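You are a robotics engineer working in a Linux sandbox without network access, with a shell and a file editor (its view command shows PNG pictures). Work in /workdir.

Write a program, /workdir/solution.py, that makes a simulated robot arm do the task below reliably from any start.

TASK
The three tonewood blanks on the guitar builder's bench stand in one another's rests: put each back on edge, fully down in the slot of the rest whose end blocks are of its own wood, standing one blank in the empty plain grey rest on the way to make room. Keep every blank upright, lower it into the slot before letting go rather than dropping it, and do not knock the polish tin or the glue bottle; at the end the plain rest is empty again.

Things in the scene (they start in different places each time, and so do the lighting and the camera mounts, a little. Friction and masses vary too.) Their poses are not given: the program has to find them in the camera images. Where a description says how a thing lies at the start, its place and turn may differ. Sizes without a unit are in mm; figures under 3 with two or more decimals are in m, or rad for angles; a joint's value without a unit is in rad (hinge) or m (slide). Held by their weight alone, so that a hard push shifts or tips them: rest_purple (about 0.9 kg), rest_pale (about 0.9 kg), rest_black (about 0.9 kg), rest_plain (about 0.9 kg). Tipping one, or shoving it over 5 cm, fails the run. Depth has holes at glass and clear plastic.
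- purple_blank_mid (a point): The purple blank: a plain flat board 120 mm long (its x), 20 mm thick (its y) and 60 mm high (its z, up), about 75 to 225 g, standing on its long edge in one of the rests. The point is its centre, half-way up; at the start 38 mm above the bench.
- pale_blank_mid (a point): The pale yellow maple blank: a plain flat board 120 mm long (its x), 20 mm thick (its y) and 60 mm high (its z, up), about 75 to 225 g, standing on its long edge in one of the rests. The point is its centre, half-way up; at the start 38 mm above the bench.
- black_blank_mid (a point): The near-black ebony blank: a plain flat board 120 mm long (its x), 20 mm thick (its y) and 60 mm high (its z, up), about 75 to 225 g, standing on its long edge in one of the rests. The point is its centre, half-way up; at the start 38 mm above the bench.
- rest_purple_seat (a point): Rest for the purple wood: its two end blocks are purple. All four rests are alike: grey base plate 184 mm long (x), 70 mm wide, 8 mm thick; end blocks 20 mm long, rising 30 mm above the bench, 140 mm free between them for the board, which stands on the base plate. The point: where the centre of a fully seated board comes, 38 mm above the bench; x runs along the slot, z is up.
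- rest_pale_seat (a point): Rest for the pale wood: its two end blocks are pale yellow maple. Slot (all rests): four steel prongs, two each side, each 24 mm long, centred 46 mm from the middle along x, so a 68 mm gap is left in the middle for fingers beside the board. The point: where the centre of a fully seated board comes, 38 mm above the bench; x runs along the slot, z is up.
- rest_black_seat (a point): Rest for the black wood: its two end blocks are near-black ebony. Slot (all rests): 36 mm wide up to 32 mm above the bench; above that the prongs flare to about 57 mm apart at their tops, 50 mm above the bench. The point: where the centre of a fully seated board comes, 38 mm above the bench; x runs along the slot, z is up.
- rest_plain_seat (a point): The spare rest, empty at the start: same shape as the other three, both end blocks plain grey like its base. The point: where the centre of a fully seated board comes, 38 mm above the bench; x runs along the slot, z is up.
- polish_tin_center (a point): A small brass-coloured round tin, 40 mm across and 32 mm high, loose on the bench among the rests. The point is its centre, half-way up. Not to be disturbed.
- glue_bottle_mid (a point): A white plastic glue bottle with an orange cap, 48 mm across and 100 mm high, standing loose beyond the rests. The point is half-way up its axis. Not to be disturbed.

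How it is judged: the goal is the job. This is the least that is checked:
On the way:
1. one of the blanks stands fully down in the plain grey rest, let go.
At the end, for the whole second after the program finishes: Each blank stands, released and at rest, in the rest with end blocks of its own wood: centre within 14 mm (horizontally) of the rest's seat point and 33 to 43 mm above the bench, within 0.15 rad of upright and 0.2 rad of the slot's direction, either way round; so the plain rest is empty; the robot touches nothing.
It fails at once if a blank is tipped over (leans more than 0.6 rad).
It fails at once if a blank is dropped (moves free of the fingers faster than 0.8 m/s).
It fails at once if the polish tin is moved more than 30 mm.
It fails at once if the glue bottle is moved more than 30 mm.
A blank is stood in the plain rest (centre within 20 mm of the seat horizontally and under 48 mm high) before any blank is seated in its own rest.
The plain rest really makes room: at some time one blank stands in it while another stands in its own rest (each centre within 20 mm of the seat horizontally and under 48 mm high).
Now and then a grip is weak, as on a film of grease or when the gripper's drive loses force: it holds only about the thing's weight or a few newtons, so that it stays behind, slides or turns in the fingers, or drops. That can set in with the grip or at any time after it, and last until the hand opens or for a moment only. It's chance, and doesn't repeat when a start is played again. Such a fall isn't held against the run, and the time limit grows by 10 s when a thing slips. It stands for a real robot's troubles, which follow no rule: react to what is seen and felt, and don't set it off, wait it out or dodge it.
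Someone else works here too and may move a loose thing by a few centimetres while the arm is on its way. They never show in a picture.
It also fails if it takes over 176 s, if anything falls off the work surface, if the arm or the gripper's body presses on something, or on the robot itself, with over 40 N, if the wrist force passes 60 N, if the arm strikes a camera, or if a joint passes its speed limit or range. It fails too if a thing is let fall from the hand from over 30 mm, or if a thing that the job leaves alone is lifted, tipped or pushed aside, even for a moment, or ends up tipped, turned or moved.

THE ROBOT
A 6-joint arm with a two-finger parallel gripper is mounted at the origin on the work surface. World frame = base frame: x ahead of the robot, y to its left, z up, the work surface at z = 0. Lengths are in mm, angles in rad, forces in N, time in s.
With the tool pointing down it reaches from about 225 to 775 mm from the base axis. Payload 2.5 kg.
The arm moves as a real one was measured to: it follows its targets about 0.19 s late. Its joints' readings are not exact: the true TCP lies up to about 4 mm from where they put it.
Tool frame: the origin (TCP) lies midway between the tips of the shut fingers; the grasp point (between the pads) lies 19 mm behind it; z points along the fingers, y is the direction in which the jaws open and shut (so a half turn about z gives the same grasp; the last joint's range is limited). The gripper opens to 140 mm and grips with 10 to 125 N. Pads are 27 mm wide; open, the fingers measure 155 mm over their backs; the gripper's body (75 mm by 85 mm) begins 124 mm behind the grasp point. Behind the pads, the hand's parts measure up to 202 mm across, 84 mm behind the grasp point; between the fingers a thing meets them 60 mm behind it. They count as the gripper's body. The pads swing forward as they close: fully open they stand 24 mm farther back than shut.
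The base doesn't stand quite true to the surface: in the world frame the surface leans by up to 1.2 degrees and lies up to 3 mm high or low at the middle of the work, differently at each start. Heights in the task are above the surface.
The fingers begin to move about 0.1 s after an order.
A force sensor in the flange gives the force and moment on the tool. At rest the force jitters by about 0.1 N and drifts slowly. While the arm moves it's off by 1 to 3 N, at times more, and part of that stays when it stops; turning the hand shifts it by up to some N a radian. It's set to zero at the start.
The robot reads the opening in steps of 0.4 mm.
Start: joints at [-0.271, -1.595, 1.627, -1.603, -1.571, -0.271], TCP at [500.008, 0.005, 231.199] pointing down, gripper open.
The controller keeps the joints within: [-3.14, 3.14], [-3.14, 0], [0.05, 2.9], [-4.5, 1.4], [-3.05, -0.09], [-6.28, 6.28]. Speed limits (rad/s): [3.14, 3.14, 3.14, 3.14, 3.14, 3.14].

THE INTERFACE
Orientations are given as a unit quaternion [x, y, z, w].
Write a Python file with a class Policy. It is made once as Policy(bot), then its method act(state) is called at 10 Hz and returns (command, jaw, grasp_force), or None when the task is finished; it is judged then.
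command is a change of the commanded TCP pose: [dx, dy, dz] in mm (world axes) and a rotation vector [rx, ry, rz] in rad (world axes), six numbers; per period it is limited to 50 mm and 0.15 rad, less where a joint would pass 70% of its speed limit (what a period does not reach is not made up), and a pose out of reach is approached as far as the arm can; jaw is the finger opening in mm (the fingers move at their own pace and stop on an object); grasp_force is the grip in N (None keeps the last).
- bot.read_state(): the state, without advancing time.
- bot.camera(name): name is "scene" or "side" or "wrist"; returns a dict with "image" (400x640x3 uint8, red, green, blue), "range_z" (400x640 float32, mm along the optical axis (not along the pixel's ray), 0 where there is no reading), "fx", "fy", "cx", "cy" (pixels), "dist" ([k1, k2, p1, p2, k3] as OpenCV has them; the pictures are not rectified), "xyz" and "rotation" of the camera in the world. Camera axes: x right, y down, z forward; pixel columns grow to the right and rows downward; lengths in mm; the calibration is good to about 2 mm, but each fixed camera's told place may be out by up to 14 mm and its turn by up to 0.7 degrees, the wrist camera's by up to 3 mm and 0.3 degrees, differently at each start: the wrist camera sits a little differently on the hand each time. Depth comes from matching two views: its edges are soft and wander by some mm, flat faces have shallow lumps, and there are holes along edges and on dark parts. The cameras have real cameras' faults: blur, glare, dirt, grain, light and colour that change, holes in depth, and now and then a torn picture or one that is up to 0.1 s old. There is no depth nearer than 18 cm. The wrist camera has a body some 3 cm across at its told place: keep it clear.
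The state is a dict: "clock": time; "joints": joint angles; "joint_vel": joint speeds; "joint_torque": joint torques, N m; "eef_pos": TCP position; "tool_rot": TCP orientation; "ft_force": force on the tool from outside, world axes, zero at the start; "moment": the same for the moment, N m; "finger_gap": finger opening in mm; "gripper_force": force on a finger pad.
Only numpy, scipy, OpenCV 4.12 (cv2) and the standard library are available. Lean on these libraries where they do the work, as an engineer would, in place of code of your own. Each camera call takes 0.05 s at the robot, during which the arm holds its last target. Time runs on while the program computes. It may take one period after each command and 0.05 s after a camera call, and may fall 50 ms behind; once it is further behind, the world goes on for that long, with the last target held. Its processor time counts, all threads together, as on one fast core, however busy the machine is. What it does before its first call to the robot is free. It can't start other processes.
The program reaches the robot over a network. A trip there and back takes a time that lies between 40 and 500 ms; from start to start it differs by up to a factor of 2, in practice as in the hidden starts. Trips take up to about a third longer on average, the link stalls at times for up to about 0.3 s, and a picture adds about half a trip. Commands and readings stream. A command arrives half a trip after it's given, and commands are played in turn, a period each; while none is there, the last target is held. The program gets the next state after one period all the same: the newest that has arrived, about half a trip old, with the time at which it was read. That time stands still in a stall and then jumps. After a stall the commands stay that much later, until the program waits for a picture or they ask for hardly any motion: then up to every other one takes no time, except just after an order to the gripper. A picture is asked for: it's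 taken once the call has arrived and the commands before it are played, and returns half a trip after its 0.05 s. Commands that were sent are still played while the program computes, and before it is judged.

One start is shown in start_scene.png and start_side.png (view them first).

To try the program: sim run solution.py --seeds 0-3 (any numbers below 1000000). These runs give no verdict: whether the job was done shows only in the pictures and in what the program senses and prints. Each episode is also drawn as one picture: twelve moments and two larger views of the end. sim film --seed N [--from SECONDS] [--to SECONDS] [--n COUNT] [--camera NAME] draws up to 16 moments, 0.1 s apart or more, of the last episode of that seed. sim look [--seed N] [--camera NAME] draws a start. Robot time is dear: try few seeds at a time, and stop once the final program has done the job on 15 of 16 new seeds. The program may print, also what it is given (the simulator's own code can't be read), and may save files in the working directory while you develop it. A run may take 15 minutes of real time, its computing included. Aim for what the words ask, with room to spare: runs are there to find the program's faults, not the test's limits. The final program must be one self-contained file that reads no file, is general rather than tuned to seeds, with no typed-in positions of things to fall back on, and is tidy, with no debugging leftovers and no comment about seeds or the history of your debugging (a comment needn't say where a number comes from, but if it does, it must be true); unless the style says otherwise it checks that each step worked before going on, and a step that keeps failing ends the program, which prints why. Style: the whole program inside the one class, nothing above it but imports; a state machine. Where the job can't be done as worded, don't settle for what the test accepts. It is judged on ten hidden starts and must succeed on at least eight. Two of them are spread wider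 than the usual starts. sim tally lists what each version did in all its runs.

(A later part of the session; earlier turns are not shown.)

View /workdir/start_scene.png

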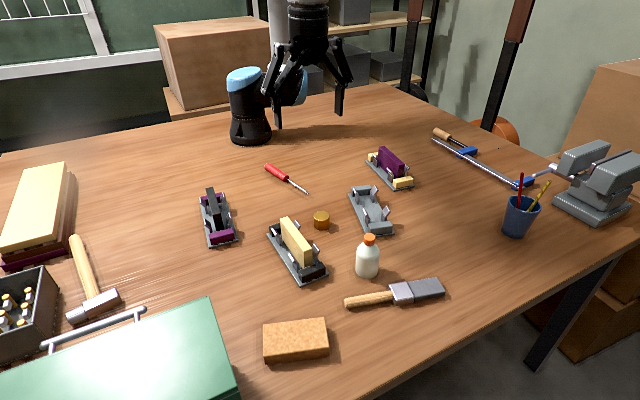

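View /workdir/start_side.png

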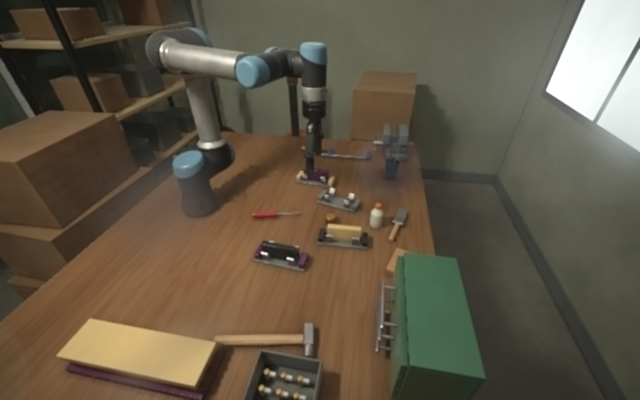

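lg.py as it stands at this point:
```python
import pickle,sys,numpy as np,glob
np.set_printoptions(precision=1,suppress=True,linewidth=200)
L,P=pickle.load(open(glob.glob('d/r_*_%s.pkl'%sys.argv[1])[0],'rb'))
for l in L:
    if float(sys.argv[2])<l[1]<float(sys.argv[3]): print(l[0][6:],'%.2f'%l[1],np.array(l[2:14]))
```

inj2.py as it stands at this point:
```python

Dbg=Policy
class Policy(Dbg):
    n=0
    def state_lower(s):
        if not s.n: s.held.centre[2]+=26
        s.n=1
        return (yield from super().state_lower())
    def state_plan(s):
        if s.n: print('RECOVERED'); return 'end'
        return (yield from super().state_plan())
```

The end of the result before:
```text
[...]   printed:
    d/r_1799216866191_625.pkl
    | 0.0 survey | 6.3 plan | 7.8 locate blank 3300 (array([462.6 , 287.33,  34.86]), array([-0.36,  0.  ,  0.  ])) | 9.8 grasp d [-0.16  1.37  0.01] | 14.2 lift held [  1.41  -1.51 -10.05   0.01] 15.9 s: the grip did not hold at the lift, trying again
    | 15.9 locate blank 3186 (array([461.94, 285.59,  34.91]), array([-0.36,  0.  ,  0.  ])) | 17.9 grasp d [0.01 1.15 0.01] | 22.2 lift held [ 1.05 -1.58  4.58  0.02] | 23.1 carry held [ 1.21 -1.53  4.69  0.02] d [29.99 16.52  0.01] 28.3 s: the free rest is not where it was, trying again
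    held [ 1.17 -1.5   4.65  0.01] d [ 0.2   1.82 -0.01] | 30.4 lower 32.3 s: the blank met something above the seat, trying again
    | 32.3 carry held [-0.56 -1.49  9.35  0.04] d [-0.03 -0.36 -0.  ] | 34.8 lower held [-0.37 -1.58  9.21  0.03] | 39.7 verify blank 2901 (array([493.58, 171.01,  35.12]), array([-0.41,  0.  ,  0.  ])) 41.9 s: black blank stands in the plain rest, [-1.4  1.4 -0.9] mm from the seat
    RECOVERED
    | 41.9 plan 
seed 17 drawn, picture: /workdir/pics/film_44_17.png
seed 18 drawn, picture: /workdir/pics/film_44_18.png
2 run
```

```bash
cd /workdir; sed -n 1,275p solution.py; awk 'length>105' solution.py; wc -l solution.py; grep -n print solution.py
```

```bash
cd /workdir; sim run solution.py --seeds 100-107
```

```text
from types import SimpleNamespace

import cv2
import numpy as np
from scipy import ndimage, optimize
from scipy.spatial.transform import Rotation


class Policy:
    """Puts each tonewood blank into the rest of its own wood, by way of the plain rest.

    A state machine: each state_* method is a generator that yields one command per period
    and returns the name of the next state.

        survey -> plan -> locate -> grasp -> lift -> carry -> lower -> verify -> plan ... end
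        a lost blank: search -> locate;  a blank that lies on its side: stand_up -> locate

    Poses are in the bench frame, which is the world frame levelled to the measured surface.
    A rest's pose is (x, y, yaw). All pictures come from the wrist camera.
    """

    WOODS = ("purple", "pale", "black")
    DOWN = Rotation.from_quat([1, 0, 0, 0])

    # One quarter of a rest from above: x range, y range, height, weight in the match.
    REST_PARTS = (((70, 90), (0, 27), 30, 0.35),  # end blocks
                  ((34, 58), (19, 31), 50, 0.25),  # prongs
                  ((0, 30), (16, 34), 8, 0.20),  # base plate
                  ((0, 92), (38, 46), 0, 0.12),  # bench at the sides
                  ((96, 104), (0, 38), 0, 0.08))  # bench at the ends
    BANDS = {0: (-8, 4), 8: (4, 15), 30: (22, 36), 50: (31, 56)}  # readings that fit each height
    SEAT_Z = 38
    HALF_HEIGHT = 30
    HALF_THICKNESS = 10
    SEATED_TOP = SEAT_Z + HALF_HEIGHT

    MAP_CORNER = np.array([90, -720])
    MAP_SHAPE = (280, 480)
    MAP_CELL = 3

    TRAVEL_Z = 155  # a held blank clears the glue bottle
    LOOK_Z = 200
    LOOK_BACK = 70  # the camera sees a whole rest with the TCP this far behind its middle
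    SURVEY_Z = 370
    CAMERA_TILT = 0.255
    JAW_CLEAR = 56
    GRIP_FORCE = 14  # light, so that a blank that touches down early slides in the fingers
    FALLEN_GRIP_FORCE = 50
    MAX_TRIES = 4

    def __init__(self, bot):
        self.bot = bot
        self.state = bot.read_state()
        self.lean, self.origin = Rotation.identity(), np.zeros(3)  # the bench frame
        self.pos, self.rot = self.tool_pose()  # the commanded pose
        self.jaw, self.force = 140, self.GRIP_FORCE
        self.views, self.rests = [], []
        self.clutter = None  # height map of everything but the rests and blanks
        self.wood = self.source = self.target = None  # the move under way
        self.blank = self.held = None  # its blank as last seen on the bench, and in the hand
        self.failures = {}
        self.running = self.state_survey()

    def act(self, state):
        self.state = state
        while True:
            try:
                return next(self.running), self.jaw, self.force
            except StopIteration as finished:
                if finished.value == "end":
                    return None
                self.running = getattr(self, "state_" + finished.value)()

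    def retry(self, why, next_state):
        """Counts a failed step; gives the state to go on in, or "end" if it keeps failing."""
        self.failures[why] = self.failures.get(why, 0) + 1
        if self.failures[why] >= self.MAX_TRIES:
            print(f"{self.state['clock']:.1f} s: giving up, {why}")
            return "end"
        print(f"{self.state['clock']:.1f} s: {why}, trying again")
        return next_state

    # ---------------------------------------------------------------- states

    def state_survey(self):
        """Sweeps the camera over the bench, levels the frame and finds the rests and woods."""
        reach = (480, 570, 380)[sum(self.failures.values()) % 3]
        self.views = self.views[-3:]
        for bearing in (-0.6, 0, 0.6):
            yield from self.move([*(reach * self.heading(bearing)), self.SURVEY_Z],
                                 self.hand(bearing, -self.CAMERA_TILT))
            self.views.append(self.bot.camera("wrist"))
        self.level(self.views)
        clouds = [self.cloud(view) for view in self.views]
        poses = self.search_rests(clouds, np.array([520, 0]), (360, 680), 4,
                                  np.arange(0, np.pi, np.pi / 36), count=4)
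        if len(poses) < 4:
            return self.retry("the four rests were not all found", "survey")
        for pose in poses:
            pose[2] = self.nearest_half_turn(pose[2], self.bearing(pose) / 2)
        self.rests = [SimpleNamespace(pose=pose, floor=0, wood=None, holds=None) for pose in poses]
        if not self.name_woods(clouds):
            return self.retry("three blanks in one another's rests were not found", "survey")
        self.map_clutter(clouds)
        return "plan"

    def state_plan(self):
        """Chooses the next move: a blank to its own rest if that is free, else to the plain one."""
        yield self.step()
        self.failures.clear()
        misplaced = [r for r in self.rests if r.holds not in (None, r.wood)]
        if not misplaced:
            print(f"{self.state['clock']:.1f} s: every blank stands in its own rest")
            return "end"
        self.target = next(r for r in self.rests if r.holds is None)
        choices = [r for r in misplaced if r.holds == self.target.wood] or misplaced
        self.source = min(choices, key=lambda r: np.linalg.norm(r.pose[:2] - self.target.pose[:2]))
        self.wood, self.source.holds = self.source.holds, None
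        return "locate"

    def state_locate(self):
        """Measures the blank from close above, in its rest or wherever else it was last seen."""
        yield from self.rise()
        self.jaw, self.force = self.JAW_CLEAR, self.GRIP_FORCE
        if self.source:
            cloud = yield from self.inspect(self.source)
            blank = cloud and self.find_blank(cloud, self.source.pose[:2])
        else:
            cloud = yield from self.look_at(self.blank.centre[:2], self.blank.yaw)
            blank = self.find_blank(cloud, self.blank.centre[:2])
        if not blank:
            return self.retry("the blank is not where it was", "search")
        self.blank = blank
        return "grasp" if blank.tilt < 0.8 else self.retry("the blank lies on its side", "stand_up")

    def state_grasp(self):
        """Grips the standing blank at its middle, as deep as the things beside it allow."""
        rot, up = self.blank.rot * self.DOWN, self.blank.rot.apply([0, 0, 1])
        top = self.blank.centre + self.HALF_HEIGHT * up
        heights = self.known_heights()
        grips = [(depth, opening) for depth in (36, 27, 18, 12) for opening in (self.JAW_CLEAR, 36)]
        clear = [(depth, opening) for depth, opening in grips
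                 if self.clearance(heights, top - depth * up, rot, opening) > 2]
        clear = clear[3 * self.failures.get("the fingers met something", 0):]
        if not clear and self.blank.tilt > 0.3:
            return "stand_up"
        depth, opening = clear[0] if clear else grips[-1]
        self.jaw = opening
        yield from self.move(top + 18 * up, rot)
        seated = self.source and self.blank.tilt < 0.1
        if seated and not self.still_there(self.snap(), self.source):
            return self.retry("the rest has moved", "locate")
        if (yield from self.move(top - depth * up, speed=50 if seated else 20, guard=self.bump_guard())):
            yield from self.move(top + 18 * up, settle=False)
            return self.retry("the fingers met something", "locate")
        yield from self.set_jaw(0)
        if not self.gripping():
            yield from self.set_jaw(opening)
            return self.retry("the fingers did not close on the blank", "locate")
        return "lift"

    def state_lift(self):
        """Lifts a little and checks that the blank came along; if not, sets it back."""
        start, lift = self.pos, 15
        yield from self.move(start + [0, 0, lift], speed=50)
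        self.held = self.held_blank(self.snap())
        expected = self.blank.rot.inv().apply(self.blank.centre - start)
        slip = expected[2] - self.held.centre[2] if self.held else 0
        if self.held and slip < 5 and not self.grip_is_weak():
            return "carry"
        yield from self.move(start + [0, 0, np.clip(slip + 1, 0, lift)], speed=25)
        yield from self.set_jaw(self.JAW_CLEAR)
        return self.retry("the grip did not hold at the lift", "locate")

    def state_carry(self):
        """Brings the blank above the free rest and checks both once more."""
        pos, rot = self.seat_pose(60)
        if not (yield from self.travel(pos, rot, 2 * self.HALF_THICKNESS)):
            return self.retry("the blank fell from the fingers", "search")
        yield from self.move(pos, speed=120)
        cloud = self.snap()
        if not self.gripping():
            return self.retry("the blank fell from the fingers", "search")
        self.held = self.held_blank(cloud) or self.held
        if not self.still_there(cloud, self.target):
            yield from self.inspect(self.target)
            return self.retry("the free rest is not where it was", "carry")
        return "lower"

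    def state_lower(self):
        """Lowers the blank until it is felt to stand on the base plate, and lets go."""
        yield from self.move(*self.seat_pose(52), settle=False)
        bumped = self.bump_guard()
        blocked = yield from self.move(*self.seat_pose(16), speed=40, guard=bumped)
        if not blocked:
            self.held = self.held_blank(self.snap()) or self.held
            if not self.gripping():
                return self.retry("the blank fell from the fingers", "search")
            blocked = yield from self.move(*self.seat_pose(2), speed=20, guard=bumped)
        if blocked:
            return self.retry("the blank met something above the seat", "carry")
        yield from self.feel_down(8)
        yield from self.set_jaw(self.JAW_CLEAR)
        return "verify"

    def state_verify(self):
        """Checks that the blank stands fully down in the slot."""
        self.source = self.target
        cloud = yield from self.inspect(self.target)
        blank = cloud and self.find_blank(cloud, self.target.pose[:2])
        if not blank:
            return self.retry("the blank is not seen in the rest", "search")
        off = self.to_local(blank.centre, self.target.pose) - [0, 0, self.target.floor + self.SEAT_Z]
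        if np.hypot(*off[:2]) > 11 or abs(off[2]) > 3 or blank.tilt > 0.1:
            return self.retry("the blank is not fully seated", "locate")
        print(f"{self.state['clock']:.1f} s: {self.wood} blank stands in the "
              f"{self.target.wood or 'plain'} rest, {off.round(1)} mm from the seat")
        self.target.holds = self.wood
        return "plan"

    def state_search(self):
        """Looks from high up for the blank, around the place where it was missed."""
        missed = self.tool_pose()[0][:2]
        yield from self.rise()
        self.jaw = 140
        for back, aside in ((90, 0), (140, 0.35), (140, -0.35)):
            bearing = self.bearing(missed) + aside
            reach = np.clip(np.linalg.norm(missed) - back, 330, 600)
            yield from self.move([*(reach * self.heading(bearing)), self.SURVEY_Z],
                                 self.hand(bearing, -self.CAMERA_TILT))
            cloud = self.snap()
            for rest in self.rests:
                self.update_rest(cloud, rest, 0.3)
            blank = self.find_blank(cloud, missed, radius=350, shortest=75)
            if blank:
                self.blank = blank
                self.source = next((r for r in self.rests
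                                    if np.linalg.norm(r.pose[:2] - blank.centre[:2]) < 25), None)
                return "verify" if self.source is self.target else "locate"
        return self.retry("the blank was not found", "search")

    def state_stand_up(self):
        """Takes a fallen blank to a free place, turning it on edge if its ends can be gripped."""
        heights = self.known_heights()
        grip = self.fallen_grip(heights)
        place = grip and self.free_place(heights, grip)
        if not place:
            return self.retry("there is no room to pick up the fallen blank", "locate")
        self.jaw, self.force = grip.opening, self.FALLEN_GRIP_FORCE
        start = grip.pos + 30 * grip.way_out
        yield from self.move([*start[:2], self.TRAVEL_Z], grip.rot, settle=False)
        yield from self.move(start)
        if (yield from self.move(grip.pos, speed=15, guard=self.bump_guard())):
            return self.retry("the fingers met something", "locate")
        yield from self.set_jaw(0)
        if not self.gripping(grip.width) or self.grip_is_weak():
            yield from self.set_jaw(grip.opening)
            return self.retry("the fingers did not hold the fallen blank", "locate")
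        pos, rot = place
        yield from self.move(start, settle=False)
        if not (yield from self.travel(pos, rot, grip.width)):
            return self.retry("the blank fell from the fingers", "search")
        yield from self.move(pos + [0, 0, 10], speed=140)
        yield from self.feel_down(25, speed=6)
        yield from self.set_jaw(grip.opening)
        self.source = None
        self.blank.centre = pos - rot.apply(grip.offset)
        self.blank.yaw = self.bearing(self.blank.centre)
        return "locate"

    # ---------------------------------------------------------------- motion

    @staticmethod
    def bearing(point):
        return np.arctan2(point[1], point[0])
        kinds += [(60, 0, self.HALF_THICKNESS, across, aside, 4) for aside in (0, 15, -15, 30, -30, 42, -42)]
        for rest, wood, holds in zip(full, self.tell_woods(block_colours), self.tell_woods(blank_colours)):
            rot = Rotation.from_euler("ZYX", [yaw, pitch * (abs(pitch) > 0.05), roll * (abs(roll) > 0.2)])
            rot = Rotation.from_matrix(axes) * Rotation.from_euler("x", -np.copysign(np.pi / 2, axes[2, 1]))
        dx, dz, x, z = cv2.fitLine(points[:, ::2].astype(np.float32), cv2.DIST_WELSCH, 0, 0.01, 0.01).ravel()
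703 solution.py
78:            print(f"{self.state['clock']:.1f} s: giving up, {why}")
80:        print(f"{self.state['clock']:.1f} s: {why}, trying again")
113:            print(f"{self.state['clock']:.1f} s: every blank stands in its own rest")
216:        print(f"{self.state['clock']:.1f} s: {self.wood} blank stands in the "
```

```text
seed 100: ran (85.45 s, 3.08 s of it while the program computed)
  peaks (forces smoothed over 0.04 s; joint_speed as a share of its limit): {'wrist_N': 3.95, 'joint_speed': 0.31}
  printed:
    24.9 s: purple blank stands in the plain rest, [-0.7  0.1 -0.4] mm from the seat
    44.6 s: pale blank stands in the pale rest, [-0.7  0.9 -0. ] mm from the seat
    64.7 s: black blank stands in the black rest, [-1.   1.1 -0.2] mm from the seat
    83.5 s: purple blank stands in the purple rest, [-1.1  0.4 -0.3] mm from the seat
    84.0 s: every blank stands in its own rest
seed 101: ran (96.31 s, 3.58 s of it while the program computed)
  peaks (forces smoothed over 0.04 s; joint_speed as a share of its limit): {'wrist_N': 4.1, 'joint_speed': 0.29}
  printed:
    15.5 s: the grip did not hold at the lift, trying again
    23.3 s: the grip did not hold at the lift, trying again
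    40.7 s: purple blank stands in the plain rest, [-0.7  0.5 -0.5] mm from the seat
    57.7 s: pale blank stands in the pale rest, [-0.6  0.3 -0.7] mm from the seat
    76.1 s: black blank stands in the black rest, [-0.5  0.2 -0.8] mm from the seat
    94.5 s: purple blank stands in the purple rest, [-0.7  0.1 -0.7] mm from the seat
    94.9 s: every blank stands in its own rest
seed 102: ran (89.97 s, 3.23 s of it while the program computed)
  peaks (forces smoothed over 0.04 s; joint_speed as a share of its limit): {'wrist_N': 4.43, 'joint_speed': 0.3}; upsets: ['rest_plain was moved 26 mm at 17.4 s']
  printed:
    21.3 s: the free rest is not where it was, trying again
    30.1 s: purple blank stands in the plain rest, [-2.1  0.3  0.1] mm from the seat
    50.4 s: pale blank stands in the pale rest, [-1.   0.2 -0.2] mm from the seat
    67.8 s: black blank stands in the black rest, [-0.9  0.4 -0.4] mm from the seat
    88.0 s: purple blank stands in the purple rest, [-0.4  1.1 -0.2] mm from the seat
    88.5 s: every blank stands in its own rest
seed 103: ran (98.06 s, 3.57 s of it while the program computed)
  peaks (forces smoothed over 0.04 s; joint_speed as a share of its limit): {'wrist_N': 5.45, 'joint_speed': 0.33}; upsets: ['rest_plain was moved 18 mm at 12.9 s']
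  printed:
    20.6 s: the free rest is not where it was, trying again
    29.4 s: pale blank stands in the plain rest, [-0.4  1.1 -0.5] mm from the seat
    39.8 s: the grip did not hold at the lift, trying again
    58.3 s: black blank stands in the black rest, [ 0.3 -0.  -0.7] mm from the seat
    75.5 s: purple blank stands in the purple rest, [-0.7  0.6 -0.9] mm from the seat
    96.2 s: pale blank stands in the pale rest, [ 0.1  0.6 -0.6] mm from the seat
    96.7 s: every blank stands in its own rest
seed 104: ran (79.58 s, 3.0 s of it while the program computed)
  peaks (forces smoothed over 0.04 s; joint_speed as a share of its limit): {'wrist_N': 3.88, 'joint_speed': 0.35}
  printed:
    23.8 s: black blank stands in the plain rest, [-1.   0.3  0.1] mm from the seat
    42.7 s: purple blank stands in the purple rest, [-0.8  0.5  0. ] mm from the seat
    59.2 s: pale blank stands in the pale rest, [-1.2  0.2 -0.1] mm from the seat
    77.8 s: black blank stands in the black rest, [-0.8  0.9  0.1] mm from the seat
    78.2 s: every blank stands in its own rest
seed 105: ran (89.58 s, 3.16 s of it while the program computed)
  peaks (forces smoothed over 0.04 s; joint_speed as a share of its limit): {'wrist_N': 4.19, 'joint_speed': 0.35}; upsets: ['rest_plain was moved 29 mm at 16.8 s']
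  printed:
    20.4 s: the free rest is not where it was, trying again
    29.4 s: purple blank stands in the plain rest, [-2.2  0.8 -0. ] mm from the seat
    48.9 s: pale blank stands in the pale rest, [-1.3  0.7 -0.1] mm from the seat
    68.4 s: black blank stands in the black rest, [-1.4  1.  -0. ] mm from the seat
    87.6 s: purple blank stands in the purple rest, [-2.   0.1 -0.2] mm from the seat
    88.1 s: every blank stands in its own rest
seed 106: ran (82.83 s, 2.97 s of it while the program computed)
  peaks (forces smoothed over 0.04 s; joint_speed as a share of its limit): {'wrist_N': 4.09, 'joint_speed': 0.26}
  printed:
    25.2 s: black blank stands in the plain rest, [-0.9  1.  -0.3] mm from the seat
    44.5 s: purple blank stands in the purple rest, [-0.8  1.1 -0.3] mm from the seat
    61.6 s: pale blank stands in the pale rest, [-1.3  0.9 -0.3] mm from the seat
    81.0 s: black blank stands in the black rest, [-1.2  1.  -0.5] mm from the seat
    81.4 s: every blank stands in its own rest
seed 107: ran (81.48 s, 2.94 s of it while the program computed)
  peaks (forces smoothed over 0.04 s; joint_speed as a share of its limit): {'wrist_N': 8.76, 'joint_speed': 0.43}
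  printed:
    24.2 s: pale blank stands in the plain rest, [-0.8  0.7  0.1] mm from the seat
    42.7 s: black blank stands in the black rest, [-0.9  0.6  0.2] mm from the seat
    61.5 s: purple blank stands in the purple rest, [-0.6  0.3  0.3] mm from the seat
    79.5 s: pale blank stands in the pale rest, [-0.9  0.9  0.4] mm from the seat
    80.0 s: every blank stands in its own rest
seed 100 drawn, picture: /workdir/pics/film_52_100.png
seed 101 drawn, picture: /workdir/pics/film_52_101.png
seed 102 drawn, picture: /workdir/pics/film_52_102.png
seed 103 drawn, picture: /workdir/pics/film_52_103.png
seed 104 drawn, picture: /workdir/pics/film_52_104.png
seed 105 drawn, picture: /workdir/pics/film_52_105.png
seed 106 drawn, picture: /workdir/pics/film_52_106.png
seed 107 drawn, picture: /workdir/pics/film_52_107.png
8 run
```

```bash
cd /workdir; sed 's/if not s.n: s.held.centre\[2\]+=26/pass/' inj2.py > inj3.py; cat solution.py tail.py inj3.py > dbg.py; rm -f d/r_*; sim run dbg.py --seeds 101-101; python3 lg.py '*' 13 15 | awk 'NR%2==0'; sim run solution.py --seeds 108-115
cat > ends.py <<'E'
import cv2,glob,numpy as np,sys
a=int(sys.argv[1]); T=[]
for s in range(a,a+16):
    im=cv2.imread(max(glob.glob(f'pics/film_*_{s}.png'),key=lambda f:-int(f.split('_')[1])))
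    t=cv2.resize(im[450:675,900:1200][60:200,30:270],(480,280),interpolation=cv2.INTER_CUBIC); cv2.putText(t,str(s),(5,22),0,.7,(0,255,255),2); T.append(t)
cv2.imwrite('m.png',np.vstack([np.hstack(T[i:i+4]) for i in range(0,16,4)]))
E
python3 ends.py 100
```

View /workdir/m.png

```text
seed 101: ran (26.27 s, 1.53 s of it while the program computed)
  peaks (forces smoothed over 0.04 s; joint_speed as a share of its limit): {'wrist_N': 3.81, 'joint_speed': 0.23}
  printed:
    d/r_1799217158025_139.pkl
    | 0.0 survey | 6.1 plan | 7.3 locate blank 3414 (array([611.53, -16.76,  36.04]), array([-0.13,  0.  ,  0.  ])) | 9.4 grasp d [-0.02  1.16  0.  ] | 13.7 lift held [ 0.36 -0.95  5.26  0.01] | 14.5 carry held [ 0.28 -0.92  5.23  0.01] d [-2.53  2.33 -0.  ] | 17.7 lower held [ 0.43 -0.93  5.25  0.01] | 22.5 verify blank 3391 (array([620.78, 196.75,  35.95]), array([0.04, 0.  , 0.  ])) 24.6 s: purple blank stands in the plain rest, [-1.   0.3 -0.7] mm from the seat
    RECOVERED
    | 24.6 plan 
seed 101 drawn, picture: /workdir/pics/film_53_101.png
1 run
grasp 13.12 [611.5 -16.8  30.  611.4 -16.5  30.1   0.    0.4   0.2  56.    0.    0. ]
grasp 13.32 [611.5 -16.8  30.  611.4 -16.5  30.    0.    0.5   0.   31.5   0.    0. ]
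grasp 13.53 [611.5 -16.8  30.  611.5 -16.5  30.1   0.2   0.1   1.1  19.4  15.3   0. ]
lift 13.72 [611.5 -16.8  33.8 611.5 -16.5  30.1   0.1   0.3   0.9  19.4  15.3   0. ]
lift 13.93 [611.5 -16.8  45.  611.3 -16.4  30.3   0.1   0.2  -1.4  19.4  15.    0. ]
lift 14.12 [611.5 -16.8  45.  611.3 -16.4  36.9   0.5  -0.4  -1.1  19.4  15.1   0. ]
lift 14.32 [611.5 -16.8  45.  611.4 -16.4  43.6  -0.1   0.3  -1.4  19.4  15.1   0. ]
carry 14.53 [611.5 -16.8  49.2 611.4 -16.4  44.8   0.    0.2  -1.1  19.4  15.1   0. ]
carry 14.92 [611.5 -16.8  79.  611.3 -16.4  45.2   0.1   0.6  -1.7  19.4  15.1   0. ]
seed 108: ran (89.03 s, 3.38 s of it while the program computed)
  peaks (forces smoothed over 0.04 s; joint_speed as a share of its limit): {'wrist_N': 4.31, 'joint_speed': 0.32}; upsets: ['rest_plain was moved 27 mm at 17.0 s']
  printed:
    20.9 s: the free rest is not where it was, trying again
    29.4 s: pale blank stands in the plain rest, [-0.3  1.1 -0.5] mm from the seat
    49.7 s: black blank stands in the black rest, [-0.4  0.7 -0.3] mm from the seat
    66.5 s: purple blank stands in the purple rest, [-0.5  1.  -0.4] mm from the seat
    87.2 s: pale blank stands in the pale rest, [-0.9  0.8 -0.3] mm from the seat
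    87.6 s: every blank stands in its own rest
seed 109: ran (80.55 s, 2.99 s of it while the program computed)
  peaks (forces smoothed over 0.04 s; joint_speed as a share of its limit): {'wrist_N': 4.38, 'joint_speed': 0.37}
  printed:
    24.3 s: black blank stands in the plain rest, [-0.9  0.4 -0. ] mm from the seat
    41.3 s: purple blank stands in the purple rest, [-0.9  0.7  0. ] mm from the seat
    61.3 s: pale blank stands in the pale rest, [-1.2  0.2 -0.1] mm from the seat
    78.7 s: black blank stands in the black rest, [-1.   0.8 -0.3] mm from the seat
    79.2 s: every blank stands in its own rest
seed 110: ran (78.88 s, 3.2 s of it while the program computed)
  peaks (forces smoothed over 0.04 s; joint_speed as a share of its limit): {'wrist_N': 4.77, 'joint_speed': 0.25}
  printed:
    23.6 s: purple blank stands in the plain rest, [-0.5  1.  -0.2] mm from the seat
    42.2 s: pale blank stands in the pale rest, [ 0.5  0.8 -0.4] mm from the seat
    58.8 s: black blank stands in the black rest, [ 0.1  0.6 -0.3] mm from the seat
    77.1 s: purple blank stands in the purple rest, [-0.3  0.6 -0.3] mm from the seat
    77.5 s: every blank stands in its own rest
seed 111: ran (81.17 s, 3.14 s of it while the program computed)
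  peaks (forces smoothed over 0.04 s; joint_speed as a share of its limit): {'wrist_N': 4.16, 'joint_speed': 0.24}
  printed:
    24.8 s: pale blank stands in the plain rest, [-1.5  0.2 -0. ] mm from the seat
    42.0 s: black blank stands in the black rest, [-0.3  0.7 -0.3] mm from the seat
    60.7 s: purple blank stands in the purple rest, [-0.2  0.5  0. ] mm from the seat
    79.3 s: pale blank stands in the pale rest, [-1.1  0.2 -0.3] mm from the seat
    79.8 s: every blank stands in its own rest
seed 112: ran (108.09 s, 3.93 s of it while the program computed)
  peaks (forces smoothed over 0.04 s; joint_speed as a share of its limit): {'wrist_N': 5.37, 'joint_speed': 0.31}
  printed:
    25.9 s: purple blank stands in the plain rest, [-0.7  0.6 -0.5] mm from the seat
    36.7 s: the blank fell from the fingers, trying again
    57.7 s: pale blank stands in the pale rest, [-1.4 -0.2 -0.4] mm from the seat
    66.6 s: the grip did not hold at the lift, trying again
    84.9 s: black blank stands in the black rest, [-0.8 -0.  -0.5] mm from the seat
    106.2 s: purple blank stands in the purple rest, [-1.   0.2 -0.3] mm from the seat
    106.6 s: every blank stands in its own rest
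seed 113: ran (80.76 s, 3.13 s of it while the program computed)
  peaks (forces smoothed over 0.04 s; joint_speed as a share of its limit): {'wrist_N': 5.36, 'joint_speed': 0.26}
  printed:
    24.7 s: pale blank stands in the plain rest, [-0.6  0.5 -0.4] mm from the seat
    43.1 s: black blank stands in the black rest, [-0.5  0.1 -0.6] mm from the seat
    61.4 s: purple blank stands in the purple rest, [-0.7  0.2 -0.5] mm from the seat
    79.0 s: pale blank stands in the pale rest, [-0.3  0.1 -0.5] mm from the seat
    79.4 s: every blank stands in its own rest
seed 114: ran (86.14 s, 3.08 s of it while the program computed)
  peaks (forces smoothed over 0.04 s; joint_speed as a share of its limit): {'wrist_N': 4.67, 'joint_speed': 0.47}
  printed:
    26.1 s: pale blank stands in the plain rest, [-2.4  0.3 -0.5] mm from the seat
    45.0 s: black blank stands in the black rest, [-0.8  0.7 -0.5] mm from the seat
    63.9 s: purple blank stands in the purple rest, [-1.6  0.7 -0.4] mm from the seat
    84.2 s: pale blank stands in the pale rest, [-1.6  0.9 -0.6] mm from the seat
    84.7 s: every blank stands in its own rest
seed 115: ran (89.04 s, 3.17 s of it while the program computed)
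  peaks (forces smoothed over 0.04 s; joint_speed as a share of its limit): {'wrist_N': 3.63, 'joint_speed': 0.26}
  printed:
    19.7 s: the free rest is not where it was, trying again
    28.4 s: black blank stands in the plain rest, [-1.4 -0.  -0.5] mm from the seat
    46.5 s: purple blank stands in the purple rest, [-1.2  0.2 -0.2] mm from the seat
    66.1 s: pale blank stands in the pale rest, [-1.2  0.7 -0.1] mm from the seat
    87.1 s: black blank stands in the black rest, [-1.   0.4 -0.3] mm from the seat
    87.6 s: every blank stands in its own rest
seed 108 drawn, picture: /workdir/pics/film_61_108.png
seed 109 drawn, picture: /workdir/pics/film_61_109.png
seed 110 drawn, picture: /workdir/pics/film_61_110.png
seed 111 drawn, picture: /workdir/pics/film_61_111.png
seed 112 drawn, picture: /workdir/pics/film_61_112.png
seed 113 drawn, picture: /workdir/pics/film_61_113.png
seed 114 drawn, picture: /workdir/pics/film_61_114.png
seed 115 drawn, picture: /workdir/pics/film_61_115.png
8 run
```

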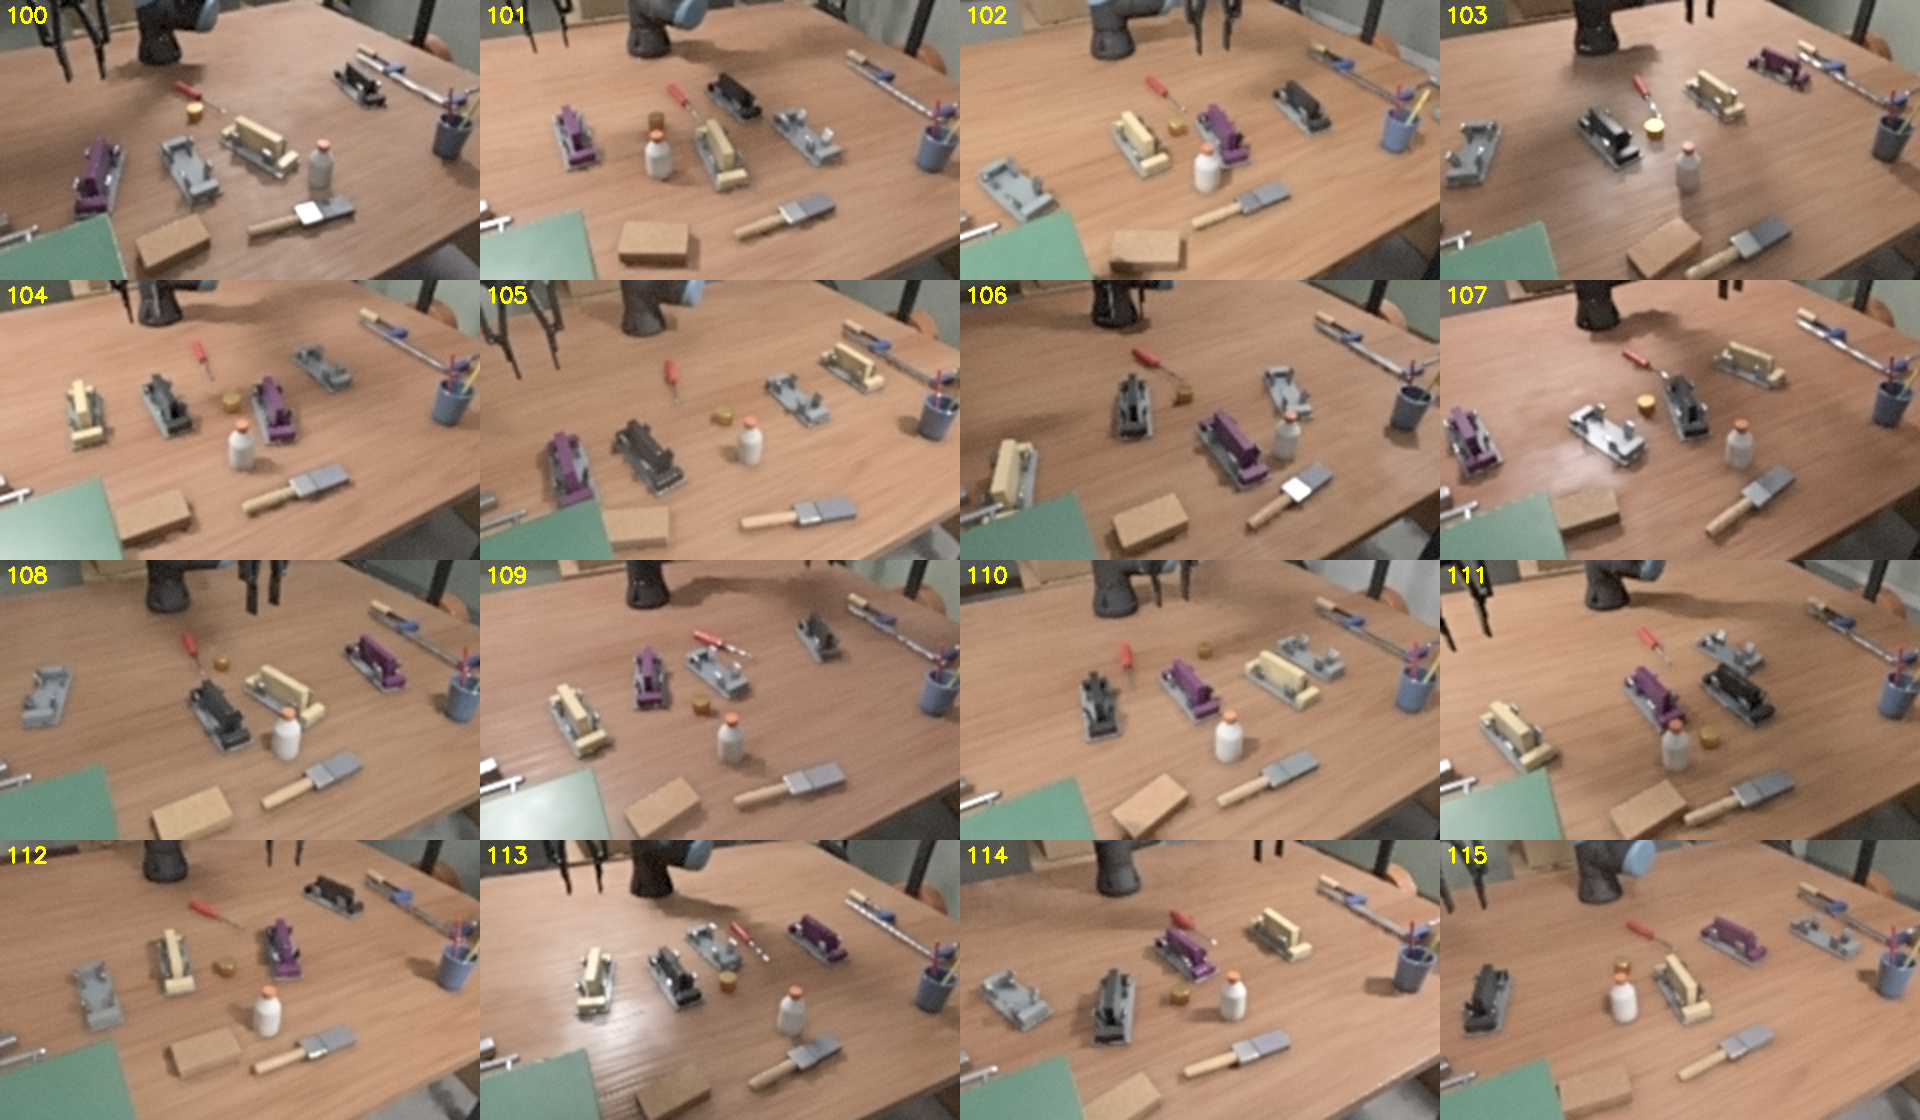

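```bash
cd /workdir; sim tally; f=$(sim film --seed 112 --from 34.5 --to 39 --n 12 --camera scene | awk '{print $2}'); cp $f m.png
```

View /workdir/m.png

```text
versions 1-4: 9 runs
version 5, dbg.py: 4 runs, on seeds 0-3; peak wrist force 7 N, highest fall 0 mm, largest shift of a thing to be left alone 0 mm
version 6, droptest.py: 4 runs, on seeds 10-13; peak wrist force 1 N, highest fall 0 mm, largest shift of a thing to be left alone 0 mm
version 7, droptest.py: 2 runs, on seeds 10-11; peak wrist force 5 N, highest fall 82 mm, largest shift of a thing to be left alone 0 mm
version 8, droptest.py: 6 runs, on seeds 10-15; peak wrist force 61 N, highest fall 184 mm, largest shift of a thing to be left alone 1 mm
version 9, droptest.py: 6 runs, on seeds 11-16; peak wrist force 21 N, highest fall 96 mm, largest shift of a thing to be left alone 0 mm
version 10, bumptest.py: 2 runs, on seeds 17-18; peak wrist force 62 N, highest fall 0 mm, largest shift of a thing to be left alone 0 mm
version 11, droptest.py: 4 runs, on seeds 19-22; peak wrist force 37 N, highest fall 93 mm, largest shift of a thing to be left alone 0 mm
version 12, bumptest.py: 2 runs, on seeds 17-18; peak wrist force 62 N, highest fall 0 mm, largest shift of a thing to be left alone 0 mm
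version 13, droptest.py: 3 runs, on seeds 12-13,20; peak wrist force 17 N, highest fall 102 mm, largest shift of a thing to be left alone 0 mm
version 14, bumptest.py: 2 runs, on seeds 17-18; peak wrist force 44 N, highest fall 0 mm, largest shift of a thing to be left alone 0 mm
version 15, solution.py as it stands: 16 runs, on seeds 100-115; peak wrist force 9 N, highest fall 22 mm, largest shift of a thing to be left alone 0 mm
version 16, dbg.py: 1 runs, on seeds 101; peak wrist force 4 N, highest fall 0 mm, largest shift of a thing to be left alone 0 mm
```

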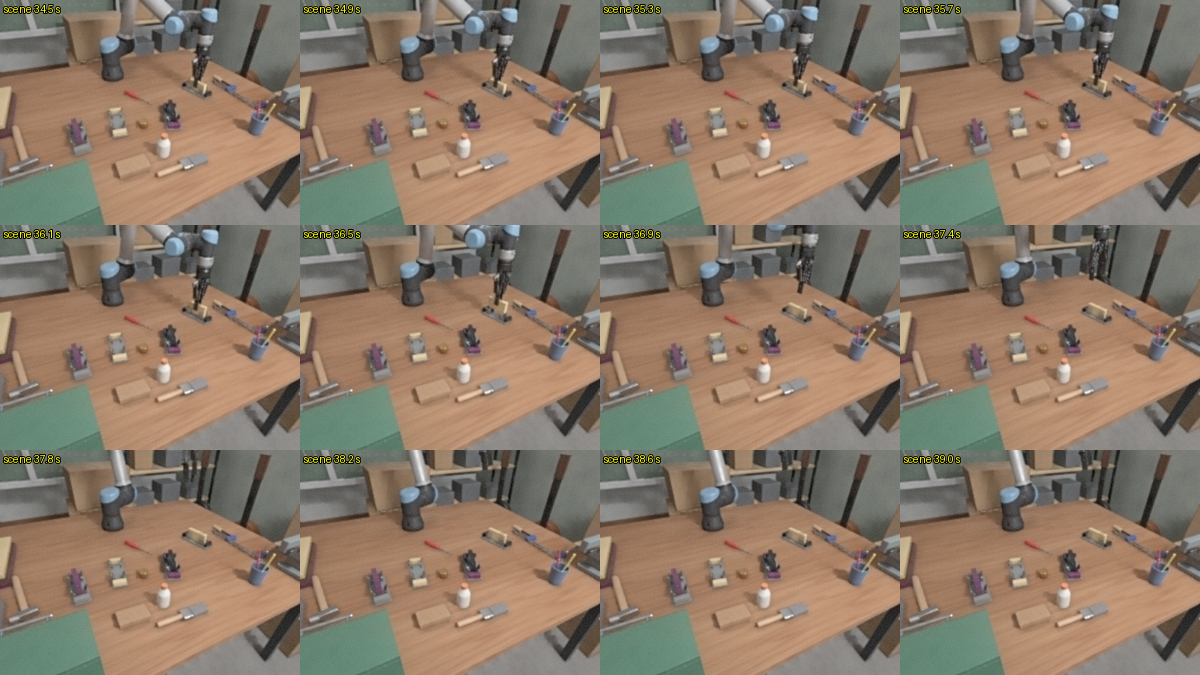

